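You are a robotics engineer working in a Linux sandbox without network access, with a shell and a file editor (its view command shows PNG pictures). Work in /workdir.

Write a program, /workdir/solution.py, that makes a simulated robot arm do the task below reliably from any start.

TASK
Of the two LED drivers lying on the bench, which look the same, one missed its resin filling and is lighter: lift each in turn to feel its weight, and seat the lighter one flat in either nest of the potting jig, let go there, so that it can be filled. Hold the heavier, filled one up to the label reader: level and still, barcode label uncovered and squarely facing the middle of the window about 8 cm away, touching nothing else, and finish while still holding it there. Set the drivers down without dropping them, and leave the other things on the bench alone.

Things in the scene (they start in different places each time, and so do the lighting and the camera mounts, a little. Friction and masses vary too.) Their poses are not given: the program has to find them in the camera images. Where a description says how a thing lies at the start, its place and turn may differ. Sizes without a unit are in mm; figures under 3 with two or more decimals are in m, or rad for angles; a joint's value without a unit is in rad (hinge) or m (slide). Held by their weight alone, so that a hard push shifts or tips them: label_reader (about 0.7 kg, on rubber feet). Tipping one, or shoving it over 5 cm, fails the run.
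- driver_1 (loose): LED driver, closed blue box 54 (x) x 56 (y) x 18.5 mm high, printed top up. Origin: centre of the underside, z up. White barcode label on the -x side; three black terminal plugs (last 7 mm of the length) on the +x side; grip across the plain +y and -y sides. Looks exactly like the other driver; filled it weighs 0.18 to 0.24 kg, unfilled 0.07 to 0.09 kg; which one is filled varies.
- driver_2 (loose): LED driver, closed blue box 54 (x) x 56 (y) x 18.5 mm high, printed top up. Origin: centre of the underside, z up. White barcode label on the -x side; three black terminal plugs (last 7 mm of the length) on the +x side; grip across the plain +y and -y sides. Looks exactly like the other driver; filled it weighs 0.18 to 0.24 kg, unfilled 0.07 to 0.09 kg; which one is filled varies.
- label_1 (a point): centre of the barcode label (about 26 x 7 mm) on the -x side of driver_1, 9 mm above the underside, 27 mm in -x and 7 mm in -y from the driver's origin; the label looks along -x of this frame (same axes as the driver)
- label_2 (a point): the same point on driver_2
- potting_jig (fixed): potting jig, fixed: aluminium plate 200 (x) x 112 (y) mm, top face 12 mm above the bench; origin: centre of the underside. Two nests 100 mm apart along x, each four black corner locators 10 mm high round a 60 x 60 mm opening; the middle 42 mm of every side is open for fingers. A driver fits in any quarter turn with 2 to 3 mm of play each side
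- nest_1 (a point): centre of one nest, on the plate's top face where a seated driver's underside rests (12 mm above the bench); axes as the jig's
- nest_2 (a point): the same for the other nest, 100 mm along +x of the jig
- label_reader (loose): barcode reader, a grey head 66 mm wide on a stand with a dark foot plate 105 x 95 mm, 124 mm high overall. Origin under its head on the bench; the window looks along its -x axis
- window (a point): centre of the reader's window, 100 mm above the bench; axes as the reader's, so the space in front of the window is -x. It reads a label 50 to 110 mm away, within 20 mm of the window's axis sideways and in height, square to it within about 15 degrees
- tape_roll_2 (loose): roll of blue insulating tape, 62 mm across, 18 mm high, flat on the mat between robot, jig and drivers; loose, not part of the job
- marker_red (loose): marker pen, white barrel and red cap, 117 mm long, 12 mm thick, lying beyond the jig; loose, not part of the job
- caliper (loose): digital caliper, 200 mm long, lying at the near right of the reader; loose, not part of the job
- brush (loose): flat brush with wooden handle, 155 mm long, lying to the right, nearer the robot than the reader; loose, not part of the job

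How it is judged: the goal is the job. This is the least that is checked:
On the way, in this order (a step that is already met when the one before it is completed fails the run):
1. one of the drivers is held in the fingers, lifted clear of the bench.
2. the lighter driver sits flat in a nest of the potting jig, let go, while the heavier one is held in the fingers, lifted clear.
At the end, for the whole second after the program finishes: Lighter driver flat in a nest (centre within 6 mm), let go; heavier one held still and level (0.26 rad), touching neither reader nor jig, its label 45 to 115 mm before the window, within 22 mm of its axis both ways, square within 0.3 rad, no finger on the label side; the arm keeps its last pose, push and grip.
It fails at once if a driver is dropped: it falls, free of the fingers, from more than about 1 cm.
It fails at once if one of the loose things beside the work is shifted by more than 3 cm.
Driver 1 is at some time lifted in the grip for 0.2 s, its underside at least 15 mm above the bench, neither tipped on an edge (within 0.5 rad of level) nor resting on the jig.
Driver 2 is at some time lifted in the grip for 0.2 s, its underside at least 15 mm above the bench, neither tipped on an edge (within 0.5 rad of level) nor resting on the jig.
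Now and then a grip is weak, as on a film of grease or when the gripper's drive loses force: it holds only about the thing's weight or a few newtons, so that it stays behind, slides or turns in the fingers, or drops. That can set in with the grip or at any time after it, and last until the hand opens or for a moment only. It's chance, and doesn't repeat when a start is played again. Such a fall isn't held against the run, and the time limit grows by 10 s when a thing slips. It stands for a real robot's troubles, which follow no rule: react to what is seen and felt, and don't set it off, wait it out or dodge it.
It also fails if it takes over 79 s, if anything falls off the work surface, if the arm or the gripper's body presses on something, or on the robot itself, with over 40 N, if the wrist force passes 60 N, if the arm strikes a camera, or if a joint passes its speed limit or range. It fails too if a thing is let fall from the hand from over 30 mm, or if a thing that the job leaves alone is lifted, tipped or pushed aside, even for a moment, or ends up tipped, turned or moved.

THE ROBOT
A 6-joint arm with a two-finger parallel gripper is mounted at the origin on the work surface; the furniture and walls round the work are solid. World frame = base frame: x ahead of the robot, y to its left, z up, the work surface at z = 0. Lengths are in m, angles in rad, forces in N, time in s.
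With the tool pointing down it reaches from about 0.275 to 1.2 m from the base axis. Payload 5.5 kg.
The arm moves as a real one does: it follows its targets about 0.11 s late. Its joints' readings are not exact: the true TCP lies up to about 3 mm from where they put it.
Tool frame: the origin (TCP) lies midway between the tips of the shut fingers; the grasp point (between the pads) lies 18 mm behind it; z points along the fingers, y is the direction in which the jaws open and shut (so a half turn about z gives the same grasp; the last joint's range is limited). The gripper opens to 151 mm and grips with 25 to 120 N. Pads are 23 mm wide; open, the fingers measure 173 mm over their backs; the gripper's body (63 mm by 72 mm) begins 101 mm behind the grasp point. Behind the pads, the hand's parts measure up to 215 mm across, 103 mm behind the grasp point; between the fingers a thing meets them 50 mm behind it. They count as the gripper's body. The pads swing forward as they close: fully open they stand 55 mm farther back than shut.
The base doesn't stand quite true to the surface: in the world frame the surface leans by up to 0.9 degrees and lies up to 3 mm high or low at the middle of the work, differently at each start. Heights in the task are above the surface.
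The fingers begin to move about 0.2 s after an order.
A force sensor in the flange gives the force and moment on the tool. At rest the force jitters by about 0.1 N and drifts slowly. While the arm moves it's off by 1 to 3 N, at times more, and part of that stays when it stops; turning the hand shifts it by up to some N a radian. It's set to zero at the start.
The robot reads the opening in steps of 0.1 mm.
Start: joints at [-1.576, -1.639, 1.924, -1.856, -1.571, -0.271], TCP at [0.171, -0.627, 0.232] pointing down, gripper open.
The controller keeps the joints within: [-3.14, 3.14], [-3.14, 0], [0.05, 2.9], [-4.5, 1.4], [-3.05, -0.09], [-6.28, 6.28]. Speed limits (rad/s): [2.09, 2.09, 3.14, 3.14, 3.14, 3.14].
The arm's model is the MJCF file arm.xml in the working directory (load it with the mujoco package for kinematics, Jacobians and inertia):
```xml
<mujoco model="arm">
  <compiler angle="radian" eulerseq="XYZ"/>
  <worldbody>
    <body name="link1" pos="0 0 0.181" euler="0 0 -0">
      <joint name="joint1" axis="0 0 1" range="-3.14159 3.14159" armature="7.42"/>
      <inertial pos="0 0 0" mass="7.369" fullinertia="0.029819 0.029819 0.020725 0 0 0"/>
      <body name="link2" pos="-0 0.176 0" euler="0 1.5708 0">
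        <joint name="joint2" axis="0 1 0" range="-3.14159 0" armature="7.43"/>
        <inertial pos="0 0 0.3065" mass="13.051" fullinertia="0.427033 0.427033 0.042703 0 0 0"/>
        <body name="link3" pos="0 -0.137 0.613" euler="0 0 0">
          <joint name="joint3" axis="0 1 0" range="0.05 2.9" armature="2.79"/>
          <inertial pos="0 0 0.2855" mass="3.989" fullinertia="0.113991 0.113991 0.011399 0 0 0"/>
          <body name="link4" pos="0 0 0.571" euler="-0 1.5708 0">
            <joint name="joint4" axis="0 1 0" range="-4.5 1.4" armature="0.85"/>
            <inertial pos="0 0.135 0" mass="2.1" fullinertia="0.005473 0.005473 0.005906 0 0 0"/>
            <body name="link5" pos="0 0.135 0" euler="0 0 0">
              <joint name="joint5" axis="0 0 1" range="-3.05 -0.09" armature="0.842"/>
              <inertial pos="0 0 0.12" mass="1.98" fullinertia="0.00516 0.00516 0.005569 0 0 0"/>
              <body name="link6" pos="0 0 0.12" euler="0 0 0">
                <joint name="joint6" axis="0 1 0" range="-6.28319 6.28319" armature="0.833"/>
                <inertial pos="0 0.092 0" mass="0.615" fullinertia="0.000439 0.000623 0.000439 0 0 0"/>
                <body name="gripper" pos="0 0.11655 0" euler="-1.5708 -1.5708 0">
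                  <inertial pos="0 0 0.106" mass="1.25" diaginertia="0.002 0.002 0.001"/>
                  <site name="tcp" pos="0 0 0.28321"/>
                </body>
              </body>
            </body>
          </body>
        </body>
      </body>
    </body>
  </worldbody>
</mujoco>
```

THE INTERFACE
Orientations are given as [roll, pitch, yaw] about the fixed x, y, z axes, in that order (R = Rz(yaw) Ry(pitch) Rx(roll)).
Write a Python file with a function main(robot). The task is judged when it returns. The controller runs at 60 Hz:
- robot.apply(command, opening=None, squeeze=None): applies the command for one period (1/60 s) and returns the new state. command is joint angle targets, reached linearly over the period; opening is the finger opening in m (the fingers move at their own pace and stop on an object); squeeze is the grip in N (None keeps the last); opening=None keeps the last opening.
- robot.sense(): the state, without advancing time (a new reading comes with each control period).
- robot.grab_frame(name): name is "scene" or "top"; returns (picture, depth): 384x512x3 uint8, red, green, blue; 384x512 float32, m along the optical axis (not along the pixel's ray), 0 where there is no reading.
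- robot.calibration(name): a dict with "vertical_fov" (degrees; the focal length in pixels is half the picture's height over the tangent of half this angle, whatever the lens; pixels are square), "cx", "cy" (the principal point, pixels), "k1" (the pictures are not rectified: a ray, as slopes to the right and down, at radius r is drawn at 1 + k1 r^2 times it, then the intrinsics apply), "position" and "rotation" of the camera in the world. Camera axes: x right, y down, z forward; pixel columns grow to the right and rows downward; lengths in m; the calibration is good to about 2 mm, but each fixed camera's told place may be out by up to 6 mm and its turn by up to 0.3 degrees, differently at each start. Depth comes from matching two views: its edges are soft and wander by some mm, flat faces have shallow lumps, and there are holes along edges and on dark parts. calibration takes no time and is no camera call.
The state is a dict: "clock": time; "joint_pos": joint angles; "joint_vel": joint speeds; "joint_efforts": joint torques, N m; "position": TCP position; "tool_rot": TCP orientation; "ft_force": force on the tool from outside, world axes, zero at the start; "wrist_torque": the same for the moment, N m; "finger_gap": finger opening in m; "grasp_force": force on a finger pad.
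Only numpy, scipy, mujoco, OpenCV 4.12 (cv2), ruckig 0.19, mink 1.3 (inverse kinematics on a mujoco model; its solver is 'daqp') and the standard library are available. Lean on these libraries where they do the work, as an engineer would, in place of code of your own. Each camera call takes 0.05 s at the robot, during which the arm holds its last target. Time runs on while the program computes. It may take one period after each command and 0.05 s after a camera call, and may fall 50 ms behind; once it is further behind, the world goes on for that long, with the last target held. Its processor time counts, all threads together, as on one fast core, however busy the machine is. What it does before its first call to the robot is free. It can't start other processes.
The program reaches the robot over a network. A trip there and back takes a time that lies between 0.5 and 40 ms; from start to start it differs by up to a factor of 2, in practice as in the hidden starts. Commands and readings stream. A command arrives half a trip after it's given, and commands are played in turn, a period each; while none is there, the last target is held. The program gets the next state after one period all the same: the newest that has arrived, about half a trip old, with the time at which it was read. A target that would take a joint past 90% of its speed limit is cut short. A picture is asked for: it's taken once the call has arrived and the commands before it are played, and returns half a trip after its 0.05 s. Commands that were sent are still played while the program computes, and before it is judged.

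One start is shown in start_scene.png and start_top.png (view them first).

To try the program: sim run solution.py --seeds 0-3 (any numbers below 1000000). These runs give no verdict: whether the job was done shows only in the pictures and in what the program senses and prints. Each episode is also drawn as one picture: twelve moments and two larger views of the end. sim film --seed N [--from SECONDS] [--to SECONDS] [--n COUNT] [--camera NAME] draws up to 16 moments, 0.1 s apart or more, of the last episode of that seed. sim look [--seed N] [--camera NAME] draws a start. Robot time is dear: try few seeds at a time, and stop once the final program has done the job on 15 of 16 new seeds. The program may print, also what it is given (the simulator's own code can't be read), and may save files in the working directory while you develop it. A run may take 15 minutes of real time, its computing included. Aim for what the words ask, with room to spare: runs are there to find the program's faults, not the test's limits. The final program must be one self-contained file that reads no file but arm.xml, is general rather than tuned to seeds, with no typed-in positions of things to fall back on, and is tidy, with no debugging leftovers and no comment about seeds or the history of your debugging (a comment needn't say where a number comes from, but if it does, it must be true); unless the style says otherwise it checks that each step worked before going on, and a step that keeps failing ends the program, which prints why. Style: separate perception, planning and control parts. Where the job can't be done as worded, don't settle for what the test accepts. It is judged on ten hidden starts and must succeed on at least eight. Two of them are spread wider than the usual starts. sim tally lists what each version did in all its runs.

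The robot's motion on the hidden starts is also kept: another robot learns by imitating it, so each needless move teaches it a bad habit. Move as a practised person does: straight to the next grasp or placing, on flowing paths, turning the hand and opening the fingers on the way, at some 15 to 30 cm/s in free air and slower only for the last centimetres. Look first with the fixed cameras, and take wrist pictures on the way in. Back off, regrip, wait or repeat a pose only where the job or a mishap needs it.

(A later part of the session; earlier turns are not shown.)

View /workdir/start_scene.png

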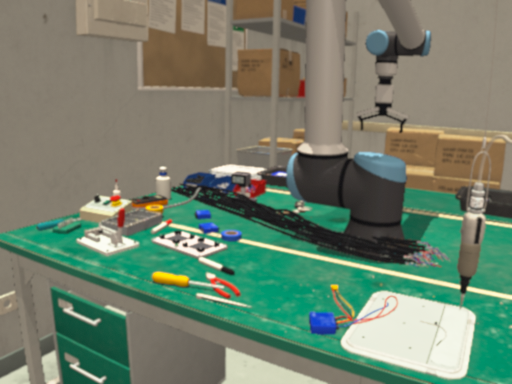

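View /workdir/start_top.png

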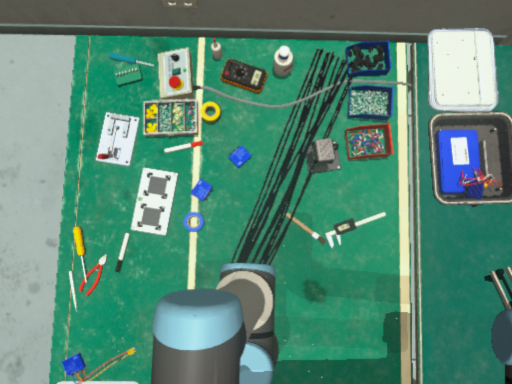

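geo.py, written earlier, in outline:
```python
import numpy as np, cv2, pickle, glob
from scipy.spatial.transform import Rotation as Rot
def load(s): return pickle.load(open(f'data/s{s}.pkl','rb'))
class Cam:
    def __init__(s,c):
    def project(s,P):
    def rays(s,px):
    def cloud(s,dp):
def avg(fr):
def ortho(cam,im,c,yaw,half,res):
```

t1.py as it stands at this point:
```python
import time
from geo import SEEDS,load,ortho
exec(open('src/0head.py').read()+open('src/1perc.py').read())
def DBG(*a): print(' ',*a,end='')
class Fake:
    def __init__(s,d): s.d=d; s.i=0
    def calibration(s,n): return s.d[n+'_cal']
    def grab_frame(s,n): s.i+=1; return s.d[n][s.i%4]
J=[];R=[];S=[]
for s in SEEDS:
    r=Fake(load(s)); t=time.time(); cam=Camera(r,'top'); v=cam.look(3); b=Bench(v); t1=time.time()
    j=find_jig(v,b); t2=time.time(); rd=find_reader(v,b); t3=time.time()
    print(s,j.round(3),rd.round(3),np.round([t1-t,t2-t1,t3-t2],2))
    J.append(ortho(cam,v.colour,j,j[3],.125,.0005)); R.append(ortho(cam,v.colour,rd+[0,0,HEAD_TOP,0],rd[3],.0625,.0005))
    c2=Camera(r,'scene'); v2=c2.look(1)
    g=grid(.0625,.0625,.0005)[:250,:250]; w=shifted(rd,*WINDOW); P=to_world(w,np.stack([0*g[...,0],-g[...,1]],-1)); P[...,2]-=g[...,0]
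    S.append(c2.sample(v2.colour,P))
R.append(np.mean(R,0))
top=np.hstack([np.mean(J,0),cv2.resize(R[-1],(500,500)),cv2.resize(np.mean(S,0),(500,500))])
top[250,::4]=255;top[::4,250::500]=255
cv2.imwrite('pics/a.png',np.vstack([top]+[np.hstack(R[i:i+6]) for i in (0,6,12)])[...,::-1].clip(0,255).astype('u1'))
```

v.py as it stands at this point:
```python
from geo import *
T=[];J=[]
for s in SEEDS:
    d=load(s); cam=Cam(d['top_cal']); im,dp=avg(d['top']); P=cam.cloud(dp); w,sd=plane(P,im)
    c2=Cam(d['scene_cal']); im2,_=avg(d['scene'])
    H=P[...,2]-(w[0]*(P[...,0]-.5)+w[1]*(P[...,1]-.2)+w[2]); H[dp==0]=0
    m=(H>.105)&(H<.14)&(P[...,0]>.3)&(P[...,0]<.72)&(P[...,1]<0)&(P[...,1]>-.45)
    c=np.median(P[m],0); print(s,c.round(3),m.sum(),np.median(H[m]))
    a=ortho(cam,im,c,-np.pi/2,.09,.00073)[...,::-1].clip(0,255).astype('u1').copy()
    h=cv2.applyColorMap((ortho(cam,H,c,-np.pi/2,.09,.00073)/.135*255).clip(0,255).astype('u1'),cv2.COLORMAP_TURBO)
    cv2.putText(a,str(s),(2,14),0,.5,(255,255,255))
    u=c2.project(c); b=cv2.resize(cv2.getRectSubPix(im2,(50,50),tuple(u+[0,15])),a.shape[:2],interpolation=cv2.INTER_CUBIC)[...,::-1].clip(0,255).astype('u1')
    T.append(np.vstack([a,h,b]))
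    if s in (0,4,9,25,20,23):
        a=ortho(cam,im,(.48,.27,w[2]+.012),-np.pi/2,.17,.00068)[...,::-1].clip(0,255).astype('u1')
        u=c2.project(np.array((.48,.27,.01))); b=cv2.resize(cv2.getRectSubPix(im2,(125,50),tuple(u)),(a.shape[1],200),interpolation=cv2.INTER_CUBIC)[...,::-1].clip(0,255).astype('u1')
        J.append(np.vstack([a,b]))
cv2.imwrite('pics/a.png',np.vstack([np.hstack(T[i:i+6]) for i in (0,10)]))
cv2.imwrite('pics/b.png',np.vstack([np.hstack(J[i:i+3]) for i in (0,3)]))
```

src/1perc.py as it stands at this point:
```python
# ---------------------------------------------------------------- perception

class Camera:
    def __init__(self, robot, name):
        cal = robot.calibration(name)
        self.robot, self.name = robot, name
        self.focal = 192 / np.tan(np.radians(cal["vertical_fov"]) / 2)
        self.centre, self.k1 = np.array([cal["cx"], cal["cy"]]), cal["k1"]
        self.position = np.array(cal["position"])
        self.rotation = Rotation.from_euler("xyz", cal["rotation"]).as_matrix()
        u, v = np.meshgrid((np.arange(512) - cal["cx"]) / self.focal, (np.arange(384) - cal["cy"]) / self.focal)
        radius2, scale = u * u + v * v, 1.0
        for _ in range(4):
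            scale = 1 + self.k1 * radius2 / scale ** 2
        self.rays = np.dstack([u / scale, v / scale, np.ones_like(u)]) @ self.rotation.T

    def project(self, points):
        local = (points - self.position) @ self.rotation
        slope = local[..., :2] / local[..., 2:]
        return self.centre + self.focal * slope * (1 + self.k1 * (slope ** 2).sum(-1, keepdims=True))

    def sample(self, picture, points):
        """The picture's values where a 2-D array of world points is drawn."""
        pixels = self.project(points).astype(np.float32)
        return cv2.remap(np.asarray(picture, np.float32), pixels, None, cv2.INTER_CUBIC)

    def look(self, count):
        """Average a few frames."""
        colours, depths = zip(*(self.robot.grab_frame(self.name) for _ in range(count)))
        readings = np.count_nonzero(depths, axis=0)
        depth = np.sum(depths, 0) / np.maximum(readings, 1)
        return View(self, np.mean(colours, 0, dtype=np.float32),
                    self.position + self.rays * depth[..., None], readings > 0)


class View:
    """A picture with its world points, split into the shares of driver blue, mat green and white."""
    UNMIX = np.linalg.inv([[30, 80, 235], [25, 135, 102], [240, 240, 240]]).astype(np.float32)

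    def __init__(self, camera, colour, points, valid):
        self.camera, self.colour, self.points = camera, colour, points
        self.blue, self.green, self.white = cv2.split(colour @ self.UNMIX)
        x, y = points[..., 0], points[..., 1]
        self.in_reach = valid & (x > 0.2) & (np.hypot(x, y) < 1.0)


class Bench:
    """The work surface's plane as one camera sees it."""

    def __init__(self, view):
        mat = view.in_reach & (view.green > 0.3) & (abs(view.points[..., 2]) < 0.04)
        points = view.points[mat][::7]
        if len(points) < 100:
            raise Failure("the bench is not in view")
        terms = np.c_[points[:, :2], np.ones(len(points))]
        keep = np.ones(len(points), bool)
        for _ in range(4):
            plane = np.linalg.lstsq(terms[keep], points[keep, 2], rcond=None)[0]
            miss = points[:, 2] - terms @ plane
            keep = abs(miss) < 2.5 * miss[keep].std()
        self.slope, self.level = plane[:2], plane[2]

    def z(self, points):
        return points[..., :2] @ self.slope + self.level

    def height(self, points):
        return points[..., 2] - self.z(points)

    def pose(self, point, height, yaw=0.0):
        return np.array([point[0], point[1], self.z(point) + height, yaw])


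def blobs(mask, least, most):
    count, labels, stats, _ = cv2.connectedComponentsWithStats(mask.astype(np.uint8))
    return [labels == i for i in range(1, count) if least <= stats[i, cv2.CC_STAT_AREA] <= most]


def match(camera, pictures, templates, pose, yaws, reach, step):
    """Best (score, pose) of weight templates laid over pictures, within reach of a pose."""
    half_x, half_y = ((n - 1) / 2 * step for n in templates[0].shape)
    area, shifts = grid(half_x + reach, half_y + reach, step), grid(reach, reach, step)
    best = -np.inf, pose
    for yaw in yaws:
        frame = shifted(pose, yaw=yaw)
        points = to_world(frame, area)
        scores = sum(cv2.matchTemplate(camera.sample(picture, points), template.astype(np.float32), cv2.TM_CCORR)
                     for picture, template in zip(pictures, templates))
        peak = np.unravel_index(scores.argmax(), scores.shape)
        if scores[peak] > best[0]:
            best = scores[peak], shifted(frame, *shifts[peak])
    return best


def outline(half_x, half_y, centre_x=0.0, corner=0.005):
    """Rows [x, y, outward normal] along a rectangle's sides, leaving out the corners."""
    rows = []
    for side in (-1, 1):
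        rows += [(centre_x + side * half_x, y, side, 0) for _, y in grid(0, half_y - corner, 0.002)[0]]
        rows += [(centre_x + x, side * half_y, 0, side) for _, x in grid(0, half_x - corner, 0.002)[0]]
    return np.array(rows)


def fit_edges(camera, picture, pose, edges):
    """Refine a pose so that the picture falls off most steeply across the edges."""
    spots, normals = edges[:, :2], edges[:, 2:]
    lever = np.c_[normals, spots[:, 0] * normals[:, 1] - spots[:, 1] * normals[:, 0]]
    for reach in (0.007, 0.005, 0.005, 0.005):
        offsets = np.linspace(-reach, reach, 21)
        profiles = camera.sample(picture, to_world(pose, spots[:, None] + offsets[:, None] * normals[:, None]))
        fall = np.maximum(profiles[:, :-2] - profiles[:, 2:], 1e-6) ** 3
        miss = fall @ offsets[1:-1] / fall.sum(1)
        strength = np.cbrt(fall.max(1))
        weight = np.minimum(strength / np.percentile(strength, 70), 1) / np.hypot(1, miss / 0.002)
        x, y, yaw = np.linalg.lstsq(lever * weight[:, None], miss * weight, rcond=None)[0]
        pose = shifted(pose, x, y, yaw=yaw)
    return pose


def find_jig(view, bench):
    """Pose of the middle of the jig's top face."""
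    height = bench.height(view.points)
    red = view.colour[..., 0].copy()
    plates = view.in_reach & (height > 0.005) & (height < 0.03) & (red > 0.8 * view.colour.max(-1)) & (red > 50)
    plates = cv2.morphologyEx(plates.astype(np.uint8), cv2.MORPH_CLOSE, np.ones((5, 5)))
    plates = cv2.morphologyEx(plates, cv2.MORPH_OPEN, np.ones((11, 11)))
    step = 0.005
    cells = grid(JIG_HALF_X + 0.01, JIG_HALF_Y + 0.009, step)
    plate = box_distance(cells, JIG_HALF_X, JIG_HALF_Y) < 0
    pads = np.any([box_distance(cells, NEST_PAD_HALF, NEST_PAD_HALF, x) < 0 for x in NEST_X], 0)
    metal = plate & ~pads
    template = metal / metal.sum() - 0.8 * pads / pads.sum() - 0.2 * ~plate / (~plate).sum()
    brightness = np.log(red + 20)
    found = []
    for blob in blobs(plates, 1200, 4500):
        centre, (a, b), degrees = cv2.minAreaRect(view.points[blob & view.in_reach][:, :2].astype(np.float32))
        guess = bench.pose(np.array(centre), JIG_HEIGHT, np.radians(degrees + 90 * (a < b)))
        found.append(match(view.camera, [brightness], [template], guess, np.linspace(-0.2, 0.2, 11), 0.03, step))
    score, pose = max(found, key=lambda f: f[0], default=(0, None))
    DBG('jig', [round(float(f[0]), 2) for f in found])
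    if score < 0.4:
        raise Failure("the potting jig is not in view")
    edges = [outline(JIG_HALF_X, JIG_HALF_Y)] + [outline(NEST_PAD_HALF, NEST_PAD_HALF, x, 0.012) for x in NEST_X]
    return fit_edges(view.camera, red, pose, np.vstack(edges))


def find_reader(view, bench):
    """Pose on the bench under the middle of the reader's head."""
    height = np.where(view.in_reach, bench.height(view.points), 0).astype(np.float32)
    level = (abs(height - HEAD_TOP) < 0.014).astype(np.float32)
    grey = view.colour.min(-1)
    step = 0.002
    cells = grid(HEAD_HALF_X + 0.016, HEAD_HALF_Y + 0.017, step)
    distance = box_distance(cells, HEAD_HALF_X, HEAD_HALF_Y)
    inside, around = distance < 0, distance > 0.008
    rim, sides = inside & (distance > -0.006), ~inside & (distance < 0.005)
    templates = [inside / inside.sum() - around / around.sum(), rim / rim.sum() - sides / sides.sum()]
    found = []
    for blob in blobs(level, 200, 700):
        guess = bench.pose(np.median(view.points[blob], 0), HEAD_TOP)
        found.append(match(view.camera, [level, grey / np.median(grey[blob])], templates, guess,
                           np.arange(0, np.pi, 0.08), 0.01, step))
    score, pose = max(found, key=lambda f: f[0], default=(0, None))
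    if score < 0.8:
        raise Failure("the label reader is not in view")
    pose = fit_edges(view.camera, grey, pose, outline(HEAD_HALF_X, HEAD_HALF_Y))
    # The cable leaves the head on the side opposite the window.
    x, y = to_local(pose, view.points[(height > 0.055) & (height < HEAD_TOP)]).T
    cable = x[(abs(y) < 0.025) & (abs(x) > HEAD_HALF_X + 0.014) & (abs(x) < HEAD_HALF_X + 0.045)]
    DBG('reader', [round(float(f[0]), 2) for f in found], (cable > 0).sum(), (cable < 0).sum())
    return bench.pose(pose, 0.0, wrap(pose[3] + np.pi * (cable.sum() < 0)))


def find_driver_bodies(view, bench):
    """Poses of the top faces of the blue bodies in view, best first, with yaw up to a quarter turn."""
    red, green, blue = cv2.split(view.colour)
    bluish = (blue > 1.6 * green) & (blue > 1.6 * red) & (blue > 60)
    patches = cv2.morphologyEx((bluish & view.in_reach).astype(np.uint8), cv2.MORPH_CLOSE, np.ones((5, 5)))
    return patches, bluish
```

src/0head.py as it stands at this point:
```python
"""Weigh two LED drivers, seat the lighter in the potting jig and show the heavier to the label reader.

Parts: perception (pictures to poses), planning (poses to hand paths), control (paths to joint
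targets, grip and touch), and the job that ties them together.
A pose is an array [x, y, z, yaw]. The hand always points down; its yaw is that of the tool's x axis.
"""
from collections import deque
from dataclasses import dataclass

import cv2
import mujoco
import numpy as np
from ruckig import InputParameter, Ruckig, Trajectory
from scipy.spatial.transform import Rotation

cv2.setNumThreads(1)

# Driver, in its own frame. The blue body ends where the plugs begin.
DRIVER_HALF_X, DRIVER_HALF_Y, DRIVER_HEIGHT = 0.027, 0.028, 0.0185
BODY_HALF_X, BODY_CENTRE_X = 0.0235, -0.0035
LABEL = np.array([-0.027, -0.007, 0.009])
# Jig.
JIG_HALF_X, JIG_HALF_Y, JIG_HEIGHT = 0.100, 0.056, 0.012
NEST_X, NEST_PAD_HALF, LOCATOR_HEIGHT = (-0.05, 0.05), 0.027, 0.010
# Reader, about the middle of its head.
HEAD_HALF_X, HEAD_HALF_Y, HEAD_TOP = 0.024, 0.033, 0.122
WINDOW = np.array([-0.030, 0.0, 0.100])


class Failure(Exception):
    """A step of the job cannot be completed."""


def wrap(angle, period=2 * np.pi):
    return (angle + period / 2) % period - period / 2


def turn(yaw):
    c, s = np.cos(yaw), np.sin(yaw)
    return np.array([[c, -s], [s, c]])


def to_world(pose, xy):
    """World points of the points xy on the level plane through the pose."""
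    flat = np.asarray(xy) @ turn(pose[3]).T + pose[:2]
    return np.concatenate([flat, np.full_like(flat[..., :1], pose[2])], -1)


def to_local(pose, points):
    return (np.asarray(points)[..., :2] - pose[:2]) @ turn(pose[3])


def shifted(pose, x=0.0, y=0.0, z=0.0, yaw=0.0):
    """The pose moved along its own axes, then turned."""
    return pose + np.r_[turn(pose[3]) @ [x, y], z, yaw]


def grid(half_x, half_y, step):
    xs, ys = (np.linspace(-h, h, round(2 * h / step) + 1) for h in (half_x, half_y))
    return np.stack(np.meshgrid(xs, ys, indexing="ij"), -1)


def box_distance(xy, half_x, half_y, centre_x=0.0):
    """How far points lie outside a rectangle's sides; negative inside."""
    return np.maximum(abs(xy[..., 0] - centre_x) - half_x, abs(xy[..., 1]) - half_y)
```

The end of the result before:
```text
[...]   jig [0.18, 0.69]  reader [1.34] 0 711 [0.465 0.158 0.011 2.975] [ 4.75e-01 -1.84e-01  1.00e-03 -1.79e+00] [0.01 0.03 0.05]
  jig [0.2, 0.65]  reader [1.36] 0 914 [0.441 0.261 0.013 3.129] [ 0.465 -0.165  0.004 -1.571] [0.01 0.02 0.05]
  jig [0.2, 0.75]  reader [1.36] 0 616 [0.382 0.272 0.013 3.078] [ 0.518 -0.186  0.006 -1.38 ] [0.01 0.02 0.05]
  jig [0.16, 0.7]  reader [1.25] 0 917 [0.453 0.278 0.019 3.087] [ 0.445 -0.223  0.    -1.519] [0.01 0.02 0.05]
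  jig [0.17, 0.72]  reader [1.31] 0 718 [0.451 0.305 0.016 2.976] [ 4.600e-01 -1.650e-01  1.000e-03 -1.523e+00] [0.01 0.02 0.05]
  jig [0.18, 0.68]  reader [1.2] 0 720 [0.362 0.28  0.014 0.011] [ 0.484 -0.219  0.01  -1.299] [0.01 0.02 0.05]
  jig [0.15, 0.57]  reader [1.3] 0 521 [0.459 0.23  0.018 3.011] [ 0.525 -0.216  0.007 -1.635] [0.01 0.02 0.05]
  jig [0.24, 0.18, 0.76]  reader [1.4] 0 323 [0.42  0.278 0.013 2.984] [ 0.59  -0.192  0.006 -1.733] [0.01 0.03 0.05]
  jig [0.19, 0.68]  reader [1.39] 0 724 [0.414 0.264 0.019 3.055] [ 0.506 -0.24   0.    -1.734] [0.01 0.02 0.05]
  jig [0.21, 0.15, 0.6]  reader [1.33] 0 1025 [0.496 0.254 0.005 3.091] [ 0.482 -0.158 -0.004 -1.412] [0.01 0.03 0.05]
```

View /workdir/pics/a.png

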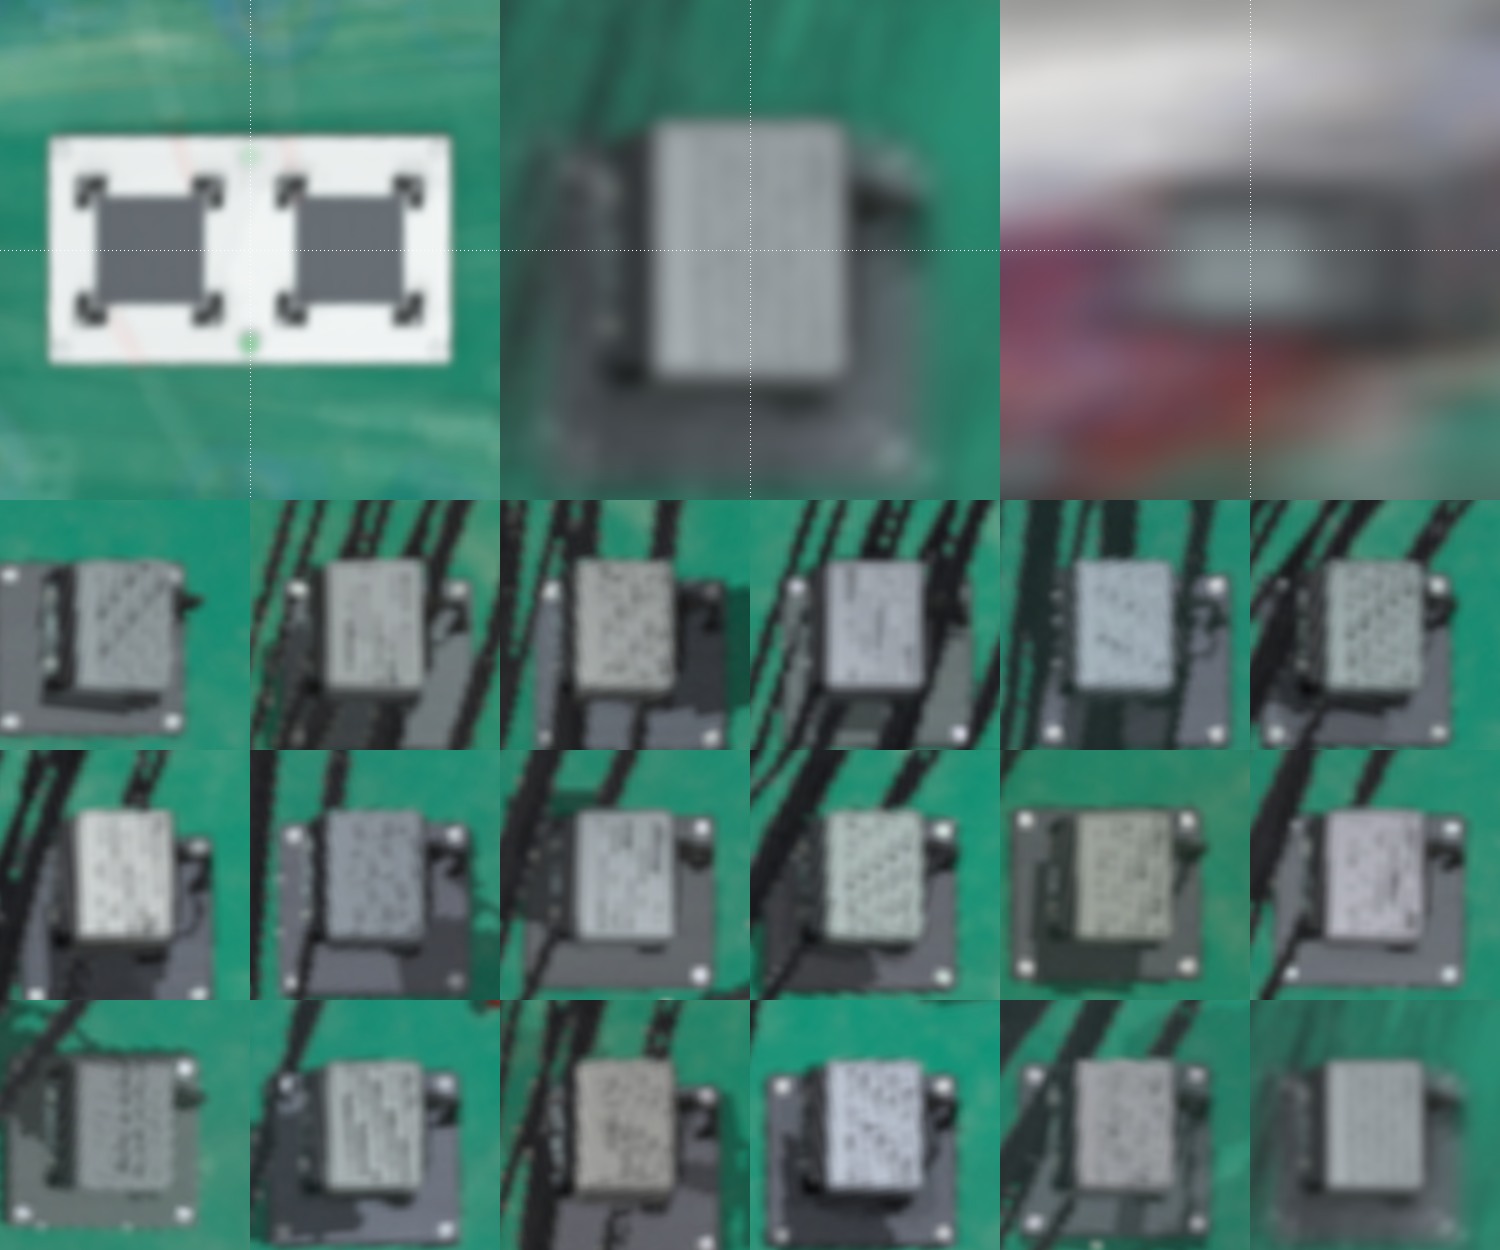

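```bash
cd /workdir; cat > t2.py <<'E'
from geo import SEEDS,load,ortho
exec(open('src/0head.py').read()+open('src/1perc.py').read())
def DBG(*a): pass
class Fake:
    def __init__(s,d): s.d=d; s.i=0
    def calibration(s,n): return s.d[n+'_cal']
    def grab_frame(s,n): s.i+=1; return s.d[n][s.i%4]
A=[]
for s in SEEDS:
    r=Fake(load(s)); cam=Camera(r,'top'); v=cam.look(3); b=Bench(v)
    p,bl=find_driver_bodies(v,b)
    for k in blobs(p,100,600):
        g=b.pose(v.points[k&v.in_reach].mean(0),DRIVER_HEIGHT)
        c=grid(.036,.036,.002); ins=box_distance(c,BODY_HALF_X,DRIVER_HALF_Y); ins=np.clip(.5-ins/.003,0,1)
        sc,po=match(cam,[v.blue,v.green],[(2*ins-1)/ins.sum(),-ins/ins.sum()],g,np.arange(0,np.pi,.1),.012,.002)
        print(s,round(sc,2),k.sum(),po.round(2),np.median(v.colour[k],0).round())
        if sc<.7: continue
        po=fit_edges(cam,v.blue,po,outline(BODY_HALF_X,DRIVER_HALF_Y))
        w=cam.sample(v.white,to_world(po,np.array([[[-.017,.016],[.017,-.016]]])))[0]
        po=shifted(shifted(po,yaw=np.pi*(w[1]>w[0])),.0035)
        A.append(ortho(cam,v.colour,po,po[3],.04,.0002))
m=np.median(A,0); u=m@View.UNMIX
ims=[m[...,::-1]]+[np.dstack([x]*3) for x in (u[...,0]*220,u[...,1]*220,u[...,2]*500+30)]
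for i in ims: i[::50,::5]=(0,0,255); i[::5,::50]=(0,0,255)
cv2.imwrite('pics/a.png',np.hstack(ims).clip(0,255).astype('u1'))
np.set_printoptions(linewidth=200,suppress=True)
print(u[150:250,:,0].mean(0)[2::5].round(2)); print(u[:,150:250,0].mean(1)[2::5].round(2))
E
python t2.py
```

View /workdir/pics/a.png

```text
0 -0.07 236 [ 0.9  -0.36  0.02  0.  ] [27. 55. 97.]
0 -0.35 419 [ 0.78 -0.39  0.02  1.5 ] [ 28.  57. 100.]
0 0.78 283 [ 0.56 -0.    0.02  2.5 ] [ 43.  88. 233.]
0 0.81 279 [0.54 0.19 0.03 2.7 ] [ 43.  91. 236.]
0 -0.01 175 [0.42 0.14 0.03 2.9 ] [ 68. 128. 242.]
1 -0.07 228 [ 0.89 -0.36  0.01  0.1 ] [23. 46. 83.]
1 -0.36 390 [ 0.8  -0.39  0.01  1.1 ] [22. 46. 81.]
1 0.75 280 [0.64 0.01 0.02 0.8 ] [ 41.  87. 225.]
1 0.75 283 [0.58 0.11 0.02 2.5 ] [ 41.  84. 225.]
1 -0.1 170 [0.41 0.12 0.02 3.  ] [ 62. 121. 231.]
2 -0.08 205 [ 0.9  -0.36  0.02  0.  ] [21. 40. 76.]
2 -0.33 372 [ 0.79 -0.38  0.02  1.5 ] [25. 45. 78.]
2 0.76 264 [ 0.68 -0.01  0.03  0.3 ] [ 39.  84. 226.]
2 0.82 267 [0.59 0.14 0.03 3.  ] [ 43.  86. 229.]
2 -0.07 181 [0.38 0.11 0.03 2.7 ] [ 61. 121. 235.]
4 -0.09 232 [ 0.89 -0.36  0.02  0.  ] [17. 37. 73.]
4 -0.36 384 [ 0.79 -0.39  0.02  1.1 ] [17. 39. 73.]
4 0.76 274 [0.59 0.03 0.02 0.3 ] [ 41.  92. 240.]
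4 0.76 284 [0.46 0.05 0.02 0.5 ] [ 40.  92. 242.]
4 -0.09 165 [0.35 0.15 0.02 1.6 ] [ 68. 131. 243.]
6 -0.13 171 [ 0.9  -0.39  0.02  0.2 ] [23. 41. 71.]
6 -0.17 182 [ 0.83 -0.4   0.02  2.7 ] [29. 48. 80.]
6 0.68 259 [ 0.69 -0.    0.02  1.6 ] [ 43.  91. 233.]
6 0.75 262 [0.49 0.16 0.02 2.6 ] [ 51.  96. 234.]
6 -0.16 165 [0.42 0.09 0.02 2.2 ] [ 63. 125. 227.]
7 -0.1 203 [ 0.9  -0.36  0.02  3.1 ] [17. 35. 70.]
7 -0.34 402 [ 0.79 -0.39  0.02  3.1 ] [17. 37. 69.]
7 0.83 283 [0.6  0.14 0.03 1.2 ] [ 37.  85. 236.]
7 0.84 287 [0.46 0.17 0.02 0.9 ] [ 40.  88. 238.]
7 -0.1 193 [0.37 0.13 0.02 2.7 ] [ 63. 127. 242.]
9 -0.07 199 [ 0.9  -0.35  0.01  0.  ] [18. 38. 73.]
9 -0.33 392 [ 0.81 -0.39  0.02  1.1 ] [18. 39. 72.]
9 0.7 273 [ 0.59 -0.08  0.01  2.9 ] [ 42.  89. 242.]
9 0.75 272 [0.55 0.06 0.01 0.1 ] [ 41.  96. 243.]
9 -0.15 180 [0.39 0.08 0.02 2.3 ] [ 64. 129. 242.]
11 -0.09 241 [ 0.88 -0.36  0.02  0.1 ] [23. 48. 85.]
11 -0.3 441 [ 0.78 -0.38  0.02  1.5 ] [24. 48. 85.]
11 0.78 279 [0.68 0.01 0.02 1.4 ] [ 38.  82. 227.]
11 0.78 283 [ 0.51 -0.02  0.02  1.7 ] [ 41.  84. 228.]
11 -0.07 193 [0.29 0.09 0.02 0.3 ] [ 59. 118. 234.]
14 -0.03 270 [ 0.89 -0.35  0.03  0.  ] [ 27.  55. 104.]
14 -0.32 432 [ 0.78 -0.37  0.03  1.5 ] [ 27.  56. 105.]
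14 0.77 278 [0.56 0.05 0.02 0.4 ] [ 41.  84. 227.]
14 0.76 301 [ 0.43 -0.01  0.02  1.3 ] [ 44.  79. 230.]
14 -0.02 183 [0.36 0.1  0.02 0.7 ] [ 41.  68. 136.]
16 -0.1 198 [ 0.89 -0.37  0.03  0.  ] [16. 36. 70.]
16 -0.34 385 [ 0.8  -0.39  0.03  1.1 ] [17. 38. 68.]
16 0.77 262 [0.65 0.11 0.02 0.2 ] [ 38.  88. 236.]
16 0.81 269 [0.53 0.14 0.02 2.  ] [ 37.  90. 237.]
16 -0.05 180 [0.36 0.15 0.02 1.6 ] [ 67. 127. 242.]
17 -0.07 130 [ 0.89 -0.35  0.02  0.  ] [29. 49. 79.]
17 0.73 280 [0.6  0.11 0.02 0.8 ] [ 48.  89. 219.]
17 0.72 286 [0.47 0.08 0.02 1.3 ] [ 46.  88. 220.]
17 -0.06 168 [0.38 0.13 0.02 2.4 ] [ 67. 120. 223.]
18 -0.07 229 [ 0.89 -0.36  0.02  0.  ] [25. 51. 94.]
18 -0.34 396 [ 0.78 -0.37  0.02  1.5 ] [26. 52. 95.]
18 0.76 260 [ 0.61 -0.05  0.02  1.  ] [ 45.  87. 228.]
18 0.69 261 [ 0.44 -0.01  0.02  0.3 ] [ 42.  88. 233.]
18 -0.11 180 [0.38 0.13 0.02 2.3 ] [ 64. 126. 239.]
20 -0.03 225 [ 0.89 -0.36  0.03  0.  ] [ 38.  71. 130.]
20 -0.11 127 [ 0.82 -0.38  0.03  0.4 ] [ 38.  70. 125.]
20 0.83 276 [0.59 0.16 0.02 2.  ] [ 51.  90. 228.]
20 -0.02 172 [0.46 0.   0.03 1.6 ] [ 46.  73. 143.]
20 0.46 275 [0.44 0.1  0.02 1.5 ] [ 31.  54. 134.]
21 -0.12 187 [ 0.9  -0.35  0.02  0.  ] [22. 39. 69.]
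21 -0.32 336 [ 0.79 -0.41  0.02  0.7 ] [21. 39. 68.]
21 0.7 265 [ 0.64 -0.01  0.02  0.9 ] [ 42.  92. 232.]
21 0.58 262 [ 0.49 -0.04  0.03  0.8 ] [ 42.  81. 219.]
21 -0.1 174 [0.44 0.08 0.03 2.7 ] [ 68. 127. 238.]
23 -0.06 224 [ 0.89 -0.36  0.03  3.1 ] [24. 50. 87.]
23 -0.28 416 [ 0.78 -0.39  0.03  1.5 ] [27. 52. 91.]
23 0.75 271 [0.68 0.06 0.02 0.7 ] [ 38.  78. 214.]
23 0.7 272 [0.55 0.13 0.02 0.7 ] [ 33.  70. 183.]
23 -0.01 177 [0.39 0.12 0.02 2.6 ] [ 51.  96. 188.]
24 -0.21 150 [ 0.76 -0.42  0.02  1.6 ] [26. 52. 96.]
24 0.4 214 [ 0.49 -0.1   0.02  0.3 ] [ 39.  82. 192.]
24 0.62 271 [0.48 0.05 0.02 2.9 ] [ 45.  98. 232.]
24 -0.16 162 [0.39 0.14 0.02 2.5 ] [ 63. 127. 230.]
25 -0.11 122 [ 0.89 -0.36  0.01  3.1 ] [36. 56. 91.]
25 0.74 271 [0.6  0.12 0.01 2.4 ] [ 51.  92. 225.]
25 0.7 276 [ 0.55 -0.04  0.01  2.8 ] [ 42.  86. 221.]
25 0.05 154 [0.38 0.14 0.01 0.1 ] [ 68. 118. 224.]
[0.01 0.01 0.   0.   0.   0.   0.01 0.02 0.05 0.1  0.2  0.34 0.5  0.65 0.77 0.87 0.92 0.95 0.97 0.97 0.97 0.97 0.98 0.98 0.97 0.96 0.95 0.94 0.92 0.9  0.88 0.87 0.86 0.86 0.86 0.86 0.85 0.85 0.85
 0.86 0.86 0.87 0.87 0.87 0.86 0.85 0.85 0.85 0.85 0.86 0.87 0.88 0.88 0.87 0.86 0.83 0.79 0.73 0.66 0.55 0.4  0.26 0.15 0.06 0.02 0.   0.   0.   0.   0.01 0.01 0.01 0.01 0.01 0.01 0.01 0.01 0.01
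 0.01 0.01]
[0.01 0.01 0.01 0.01 0.01 0.01 0.01 0.04 0.09 0.19 0.34 0.5  0.67 0.81 0.91 0.96 0.99 1.   1.   1.   1.   1.   1.   1.   1.   1.   1.   0.99 0.98 0.97 0.95 0.93 0.9  0.88 0.86 0.84 0.83 0.83 0.83
 0.84 0.85 0.85 0.86 0.86 0.86 0.85 0.85 0.84 0.84 0.84 0.84 0.85 0.85 0.86 0.86 0.86 0.86 0.86 0.87 0.88 0.89 0.91 0.93 0.94 0.93 0.89 0.79 0.64 0.46 0.29 0.15 0.07 0.03 0.01 0.01 0.01 0.01 0.01
 0.01 0.01]
```

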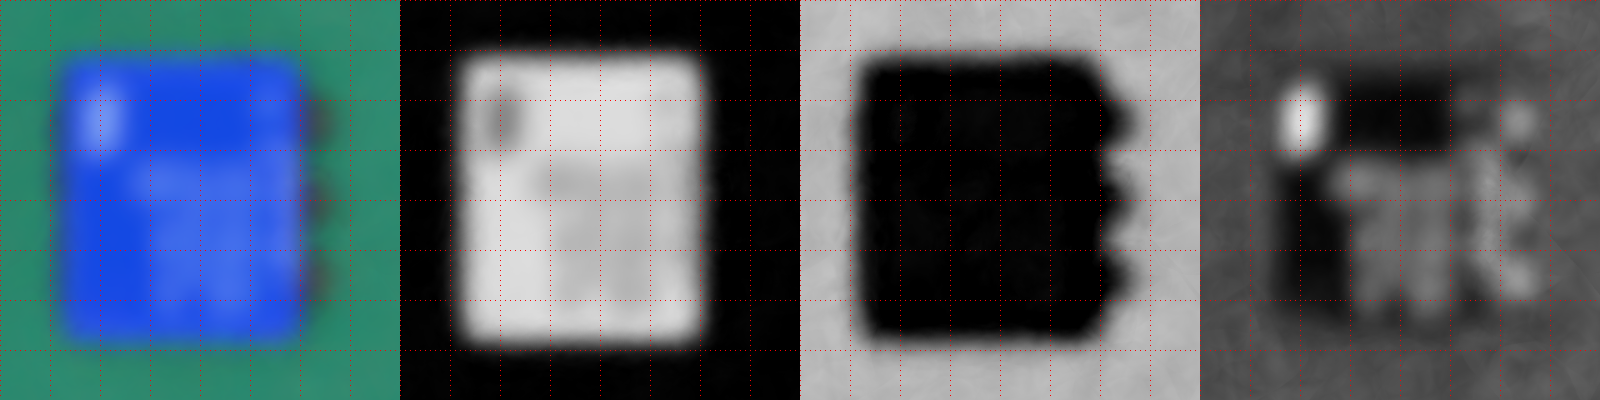

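```bash
cd /workdir; python - <<'E'
s=open('src/1perc.py').read()
s=s[:s.index('def find_driver_bodies')]
s+='''class DriverFit:
    """Compares the pixels round a spot with a drawn driver. Dark pixels may be hiding it."""
    BLUR = 0.0024
    PRINTING = [(-0.0195, 0.016, 0.0035, 0.007, 0.5), (0.005, -0.007, 0.015, 0.015, 0.2)]  # x, y, half sizes, ink

    def __init__(self, view, spot):
        u, v = view.camera.project(spot[:3]).round().astype(int)
        window = np.s_[max(v - 18, 0):v + 19, max(u - 18, 0):u + 19]
        blue, green, white = view.blue[window], view.green[window], view.white[window]
        self.light = max(np.sort(blue, axis=None)[-20], 0.2)
        self.blue, self.green, white = blue / self.light, green / self.light, white / self.light
        lit = cv2.erode(self.blue + self.green + 2 * np.maximum(white - 0.2, 0), np.ones((3, 3)))
        self.uncovered = np.clip((lit - 0.25) / 0.3, 0.1, 1)
        self.ink = white / np.maximum(self.blue + white, 0.3)
        self.legible = 2 * np.clip((self.blue + white - 0.6) / 0.3, 0, 1) * (self.blue > 0.4)
        self.origin, self.rays = view.camera.position, view.camera.rays[window]
        self.z = spot[2]

    def band(self, offset, half):
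        return 0.5 + 0.5 * np.tanh(0.85 * (half - abs(offset)) / self.BLUR)

    def misfit(self, guess):
        """Residuals for [x, y, yaw, brightness of the x side, brightness of the y side]."""
        pose = np.array([guess[0], guess[1], self.z, guess[2]])
        top, base = (to_local(pose, self.origin + self.rays * (z - self.origin[2]) / self.rays[..., 2:])
                     for z in (self.z + DRIVER_HEIGHT, self.z))
        top_x, base_x = (self.band(p[..., 0] - BODY_CENTRE_X, BODY_HALF_X) for p in (top, base))
        top_y, base_y = (self.band(p[..., 1], DRIVER_HALF_Y) for p in (top, base))
        face = top_x * top_y
        side_x = np.maximum(base_x - top_x, 0) * (top_y + base_y) / 2
        side_y = np.maximum(base_y - top_y, 0) * (top_x + base_x) / 2
        ink = sum(shade * self.band(top[..., 0] - x, half_x) * self.band(top[..., 1] - y, half_y)
                  for x, y, half_x, half_y, shade in self.PRINTING)
        blue = self.blue - face * (1 - 0.7 * ink) - guess[3] * side_x - guess[4] * side_y
        return np.concatenate([
            blue * np.where(blue > 0, 1, self.uncovered),
            np.maximum(np.minimum(self.green, 1) + face + side_x + side_y - 1, 0),
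            (self.ink - ink + 0.03) * self.legible * face,
            guess[3:] - 0.4], axis=None)

    def solve(self, starts):
        """Best (cost, pose) reached from the starting poses."""
        fits = [least_squares(self.misfit, [p[0], p[1], p[3], 0.4, 0.4], x_scale=[0.003, 0.003, 0.1, 0.5, 0.5],
                              method="lm", ftol=3e-3, max_nfev=70) for p in starts]
        DBG('fit', np.sort([f.cost for f in fits]).round(1))
        best = min(fits, key=lambda fit: fit.cost)
        DBG('sides', best.x[3:].round(2))
        return best.cost, np.array([best.x[0], best.x[1], self.z, wrap(best.x[2])])

    def search(self, spot):
        """Best (cost, pose) over all turns."""
        weight = np.maximum(self.blue - 0.3, 0)[..., None] + 1e-9
        ray = (self.rays * weight).sum((0, 1))
        middle = self.origin + ray * (self.z + DRIVER_HEIGHT - self.origin[2]) / ray[2]
        starts = [shifted(np.r_[middle[:2], self.z, yaw], -BODY_CENTRE_X) for yaw in np.arange(24) * np.pi / 12]
        starts.sort(key=lambda p: (self.misfit(np.array([p[0], p[1], p[3], 0.4, 0.4])) ** 2).sum())
        return self.solve(starts[:8])


def find_drivers(view, bench):
    """Poses of the drivers lying printed side up, best match first."""
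    red, green, blue = cv2.split(view.colour)
    bluish = (blue > 1.6 * green) & (blue > 1.6 * red) & (blue > 60) & view.in_reach
    found = []
    for blob in blobs(cv2.morphologyEx(bluish.astype(np.uint8), cv2.MORPH_CLOSE, np.ones((5, 5))), 50, 800):
        spot = bench.pose(view.points[blob & bluish].mean(0), 0.0)
        DBG('\\n   ',spot.round(2), (blob&bluish&(blue>2.3*green)).sum(), (blob&bluish).sum())
        found.append(DriverFit(view, spot).search(spot))
    return sorted(found, key=lambda f: f[0])
'''
open('src/1perc.py','w').write(s)
s=open('src/0head.py').read().replace("from scipy.spatial.t","from scipy.optimize import least_squares\nfrom scipy.spatial.t")
open('src/0head.py','w').write(s)
E
cat > common.py <<'E'
import time
from geo import SEEDS,load,ortho
exec(open('src/0head.py').read()+open('src/1perc.py').read())
def DBG(*a): print(' ',*a,end='')
class Fake:
    def __init__(s,d): s.d=d; s.i=0
    def calibration(s,n): return s.d[n+'_cal']
    def grab_frame(s,n): s.i+=1; return s.d[n][s.i%len(s.d[n])]
np.set_printoptions(linewidth=200,suppress=True)
E
cat > t2.py <<'E'
from common import *
A=[]
for s in SEEDS:
    r=Fake(load(s)); cam=Camera(r,'top'); v=cam.look(3); b=Bench(v); t=time.time()
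    f=find_drivers(v,b); print('\n',s,time.time()-t)
    for c,po in f[:2]:
        a=ortho(cam,v.colour,po+[0,0,DRIVER_HEIGHT,0],po[3],.04,.0005)[...,::-1].clip(0,255).astype('u1').copy()
        cv2.rectangle(a,(80-54,80-56),(80+40,80+56),(0,255,255),1); cv2.putText(a,f'{s} {c:.1f}',(2,14),0,.5,(255,255,255)); A.append(a)
while len(A)%9: A.append(A[0]*0)
cv2.imwrite('pics/a.png',np.vstack([np.hstack(A[i:i+9]) for i in range(0,len(A),9)]))
E
python t2.py | tail -45
```

View /workdir/pics/a.png

```text
  
    [ 0.88 -0.37  0.01  0.  ] 0 221  fit [213.8 214.2 214.4 214.7 214.8 214.8 214.9 215.1]  sides [0.23 1.06]  
    [ 0.78 -0.39  0.    0.  ] 0 381  fit [73.7 73.9 75.9 76.  77.8 78.5 78.9 83.2]  sides [0.38 1.04]  
    [ 0.61 -0.05  0.    0.  ] 173 260  fit [1.2 1.2 1.2 1.2 1.2 7.3 7.3 7.3]  sides [0.38 0.43]  
    [ 0.44 -0.01  0.    0.  ] 155 258  fit [1.2 1.2 1.2 1.2 7.4 7.4 7.4 7.4]  sides [0.43 0.4 ]  
    [0.38 0.13 0.   0.  ] 0 176  fit [115.  115.2 115.3 115.3 115.5 115.5 115.8 115.8]  sides [1.3  0.71]
 18 0.601421594619751
  
    [ 0.88 -0.38  0.02  0.  ] 0 218  fit [203.  203.1 203.2 203.3 203.4 203.6 203.6 203.7]  sides [0.4  1.19]  
    [ 0.83 -0.37  0.01  0.  ] 0 120  fit [174.5 174.6 174.6 174.6 174.7 174.7 199.4 199.9]  sides [0.34 1.05]  
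    [ 0.73 -0.35  0.01  0.  ] 0 54  fit [183.2 184.1 184.6 184.7 184.7 184.9 185.7 185.9]  sides [-0.26  0.4 ]  
    [0.59 0.16 0.01 0.  ] 174 276  fit [ 5.9  5.9  5.9  5.9 12.  12.  12.  23.8]  sides [0.39 0.58]  
    [0.46 0.   0.01 0.  ] 0 167  fit [50.1 50.3 50.3 51.  51.1 51.2 51.2 51.8]  sides [0.59 0.38]  
    [0.44 0.1  0.01 0.  ] 181 275  fit [ 5.9  5.9  5.9  5.9 10.7 10.7 10.7 10.7]  sides [0.35 0.51]
 20 0.40321850776672363
  
    [ 0.89 -0.37  0.    0.  ] 0 178  fit [190.5 191.3 191.3 191.5 191.7 191.8 191.8 191.9]  sides [0.15 0.71]  
    [ 0.79 -0.4   0.    0.  ] 0 316  fit [64.4 67.  67.6 68.4 69.  69.2 69.8 90.2]  sides [0.63 0.34]  
    [ 0.64 -0.01  0.01  0.  ] 156 265  fit [1.8 1.8 1.8 1.8 7.1 7.1 7.1 7.1]  sides [0.39 0.53]  
    [ 0.65 -0.36  0.01  0.  ] 0 31  fit [120.7 120.7 120.8 120.8 121.5 122.7 124.2 126.1]  sides [-0.02  0.4 ]  
    [ 0.49 -0.04  0.01  0.  ] 135 243  fit [1.8 1.8 1.8 1.8 5.1 5.1 5.1 5.1]  sides [0.4  0.56]  
    [0.44 0.08 0.01 0.  ] 0 174  fit [105.7 105.7 106.  106.1 106.2 106.4 106.4 106.6]  sides [1.34 0.52]
 21 0.6928489208221436
  
    [ 0.88 -0.38  0.01  0.  ] 0 202  fit [176.3 176.4 176.7 177.  177.1 177.4 183.4 185. ]  sides [0.06 0.79]  
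    [ 0.78 -0.4   0.01  0.  ] 0 403  fit [70.3 72.3 75.5 75.5 75.6 77.1 77.1 77.1]  sides [0.9  1.05]  
    [0.68 0.06 0.   0.  ] 205 271  fit [ 7.7  7.7  7.7  7.7 13.7 13.7 13.7 13.7]  sides [0.34 0.38]  
    [0.55 0.13 0.   0.  ] 206 272  fit [ 8.7  8.7  8.7  8.7 14.1 14.1 14.1 14.1]  sides [0.22 0.38]  
    [0.39 0.12 0.   0.  ] 0 171  fit [78.3 78.8 79.3 79.6 79.7 80.  80.  80.3]  sides [1.05 0.46]
 23 0.5115361213684082
  
    [ 0.88 -0.37  0.    0.  ] 0 80  fit [183.7 184.2 184.3 184.4 184.5 184.7 184.8 185.1]  sides [0.1  0.67]  
    [ 0.77 -0.41  0.    0.  ] 0 139  fit [101.4 101.7 102.  102.3 102.7 103.1 103.7 103.8]  sides [-0.04 -0.12]  
    [ 0.64 -0.36 -0.    0.  ] 0 39  fit [124.8 126.  126.1 126.3 126.7 127.2 130.7 132.9]  sides [-0.04  0.4 ]  
    [ 0.49 -0.09  0.    0.  ] 82 188  fit [ 1.8  1.8  1.8  7.7  7.7  7.7  7.8 11.2]  sides [0.36 0.41]  
    [0.48 0.05 0.   0.  ] 118 266  fit [ 2.7  2.7  2.7  2.7 10.5 10.5 10.5 10.5]  sides [0.3  0.32]  
    [0.39 0.14 0.   0.  ] 0 162  fit [124.  124.1 124.2 124.3 124.4 124.7 125.  125.6]  sides [1.22 0.57]
 24 0.40514421463012695
  
    [ 0.88 -0.37 -0.01  0.  ] 0 109  fit [197.3 197.7 197.8 197.8 198.1 198.7 198.8 198.8]  sides [0.21 0.87]  
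    [ 0.78 -0.44 -0.01  0.  ] 0 52  fit [133.1 133.5 134.1 134.3 134.6 135.6 136.3 137. ]  sides [-0.49  0.11]  
    [ 0.6   0.12 -0.01  0.  ] 144 271  fit [ 6.   6.   6.   6.  10.2 10.2 10.2 20.6]  sides [0.4  0.44]  
    [ 0.55 -0.04 -0.01  0.  ] 171 276  fit [1.8 1.8 1.8 1.8 7.1 7.1 7.2 7.2]  sides [0.32 0.45]  
    [ 0.38  0.14 -0.    0.  ] 0 154  fit [95.8 96.2 96.2 96.8 96.9 96.9 97.3 97.5]  sides [1.1  0.43]
 25 0.3087654113769531
```

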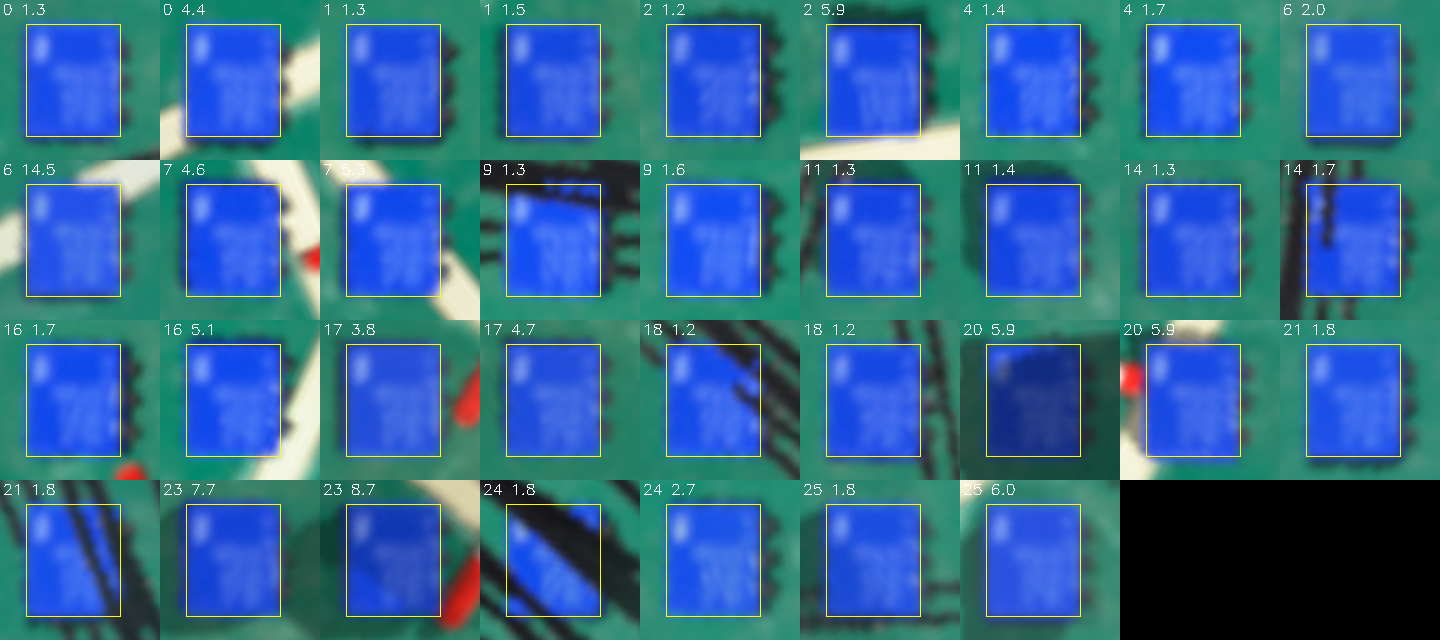

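```bash
cd /workdir; python - <<'E'
s=open('src/1perc.py').read()
s=s[:s.index('def find_drivers')]
s=s.replace("        DBG('fit', np.sort([f.cost for f in fits]).round(1))\n","").replace("        DBG('sides', best.x[3:].round(2))\n","").replace("def search(self, spot):","def search(self):")
s+='''def find_drivers(view, bench):
    """Poses of the drivers lying printed side up. The purest blue patches are tried first."""
    red, green, blue = cv2.split(view.colour)
    purity = blue / (np.maximum(red, green) + 1)
    bluish = (purity > 1.6) & (blue > 60) & view.in_reach
    patches = cv2.morphologyEx(bluish.astype(np.uint8), cv2.MORPH_CLOSE, np.ones((5, 5)))
    patches = sorted((p & bluish for p in blobs(patches, 40, 800)), key=lambda p: -np.percentile(purity[p], 80))
    found = []
    for patch in patches:
        points = view.points[patch]
        while len(found) < 2:
            for pose in found:
                points = points[box_distance(to_local(pose, points), DRIVER_HALF_X, DRIVER_HALF_Y) > 0.006]
            if len(points) < 30:
                break
            cost, pose = DriverFit(view, bench.pose(points.mean(0), 0.0)).search()
            DBG('driver', round(cost, 1), pose.round(4))
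            if cost > 35:
                break
            found.append(pose)
    return found


'''
open('src/1perc.py','w').write(s)
E
cat > exp_tail.py <<'E'
import pickle
def DBG(*a): print(*a)
DT=1/60
M=mujoco.MjModel.from_xml_path('arm.xml'); D=mujoco.MjData(M)
def ik(q,p):
    c,s=np.cos(p[3]),np.sin(p[3]); R=np.array([[c,s,0],[s,-c,0],[0,0,-1]]); J=np.zeros((6,6))
    for _ in range(3):
        D.qpos[:]=q; mujoco.mj_kinematics(M,D); mujoco.mj_comPos(M,D); mujoco.mj_jacSite(M,D,J[:3],J[3:],0)
        E=R@D.site_xmat[0].reshape(3,3).T
        q=q+np.linalg.solve(J,np.r_[p[:3]-D.site_xpos[0],.5*np.array([E[2,1]-E[1,2],E[0,2]-E[2,0],E[1,0]-E[0,1]])])
    return q
def main(robot):
    st=robot.sense(); S={'q':st['joint_pos'].copy(),'p':np.r_[st['position'],st['tool_rot'][2]]}; log=[]; pics={}; marks=[]
    def step(p,o=None,sq=None):
        S['q']=ik(S['q'],p); S['p']=p; s=robot.apply(S['q'],o,sq); log.append((p,s)); return s
    def mv(g,T,o=None):
        a=S['p'].copy(); n=int(T*60)
        for i in range(1,n+1):
            u=i/n; step(a+(g-a)*(10*u**3-15*u**4+6*u**5),o)
    def wait(T,o=None,sq=None):
        for i in range(int(T*60)): step(S['p'],o,sq)
    def snap(k):
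        pics[k]={n:[robot.grab_frame(n)] for n in('top','scene')}; pics[k]['state']=robot.sense()
        for n in('top','scene'): pics[k][n+'_cal']=robot.calibration(n)
    def mark(k): marks.append((k,len(log)))
    def probe(v,lim,mx):
        f0=np.mean([l[1]['ft_force'][2] for l in log[-10:]]); z=S['p'][2]
        while S['p'][2]>z-mx:
            s=step(S['p']-[0,0,v*DT,0])
            if s['ft_force'][2]-f0>lim: print('contact',s['position'],s['finger_gap'],S['p']); break
    up=lambda h:np.array([0,0,h,0])
    snap('start')
    cam=Camera(robot,'top'); v=cam.look(3); b=Bench(v); jig=find_jig(v,b); ds=find_drivers(v,b)
    try:
      for i,d in enumerate(ds):
        g=d+up(.002); g[2]-=.7*b.z(np.array([.5,.1])); g[3]=S['p'][3]+wrap(d[3]-S['p'][3],np.pi)
        mark('go'); mv(g+up(.16 if i==0 else .06),3 if i==0 else 1.5,.088); mv(g,1.0); mark('rest'); wait(.6); snap(f'pre{i}')
        mark('close'); wait(1.3,.0,40); mark('lift'); mv(g+up(.03),.6); mark('rest'); wait(1); snap(f'lift{i}')
        n=shifted(jig,NEST_X[i]); n[3]=g[3]+wrap(n[3]-g[3],np.pi/2); n[2]+=g[2]-d[2]+.02
        mark('go'); mv(S['p']+up(.03),.5); mv(n+up(.03),1.5); mv(n,.5); mark('rest'); wait(.7); snap(f'nest{i}')
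        mv(n+[0,0,0,np.pi/2],1.2); wait(.4); snap(f'nestq{i}')
        mv(S['p']+up(.03),.5); mv(g+up(.06),1.5); mv(g+up(.004),.7); mark('rest'); wait(.5); mark('probe'); probe(.008,5,.008); wait(.4); mark('open'); wait(.9,.08)
        if i==1:
            mark('probe'); probe(.008,4,.03); wait(.3)
        mv(g+up(.06),.6)
    finally:
        pickle.dump((log,pics,marks),open('exp1.pkl','wb'))
E
cat src/0head.py src/1perc.py exp_tail.py > exp.py; sim run exp.py --seeds 0
```

```text
seed 0: ran (39.24 s, 0.24 s of it while the program computed)
  peaks (forces smoothed over 0.04 s; joint_speed as a share of its limit): {'wrist_N': 37.7, 'joint_speed': 0.76}
  printed:
    jig [0.22, 0.18, 0.71]
    driver 1.3 [ 0.5581 -0.0051  0.0064 -0.6141]
    driver 4.4 [ 0.5435  0.1873  0.008  -0.4213]
    contact [ 0.55805783 -0.00507659  0.00363151] 0.054412 [ 0.55809657 -0.00508978  0.00261382 -0.61405514]
    contact [0.54335488 0.1872939  0.00532447] 0.054412 [ 0.54349428  0.18729572  0.00438071 -0.42127368]
    contact [ 0.5434988   0.18729925 -0.00511447] 0.08003199999999999 [ 0.54349428  0.18729572 -0.00615262 -0.42127368]
seed 0 drawn, picture: /workdir/pics/film_18_0.png
1 run
```

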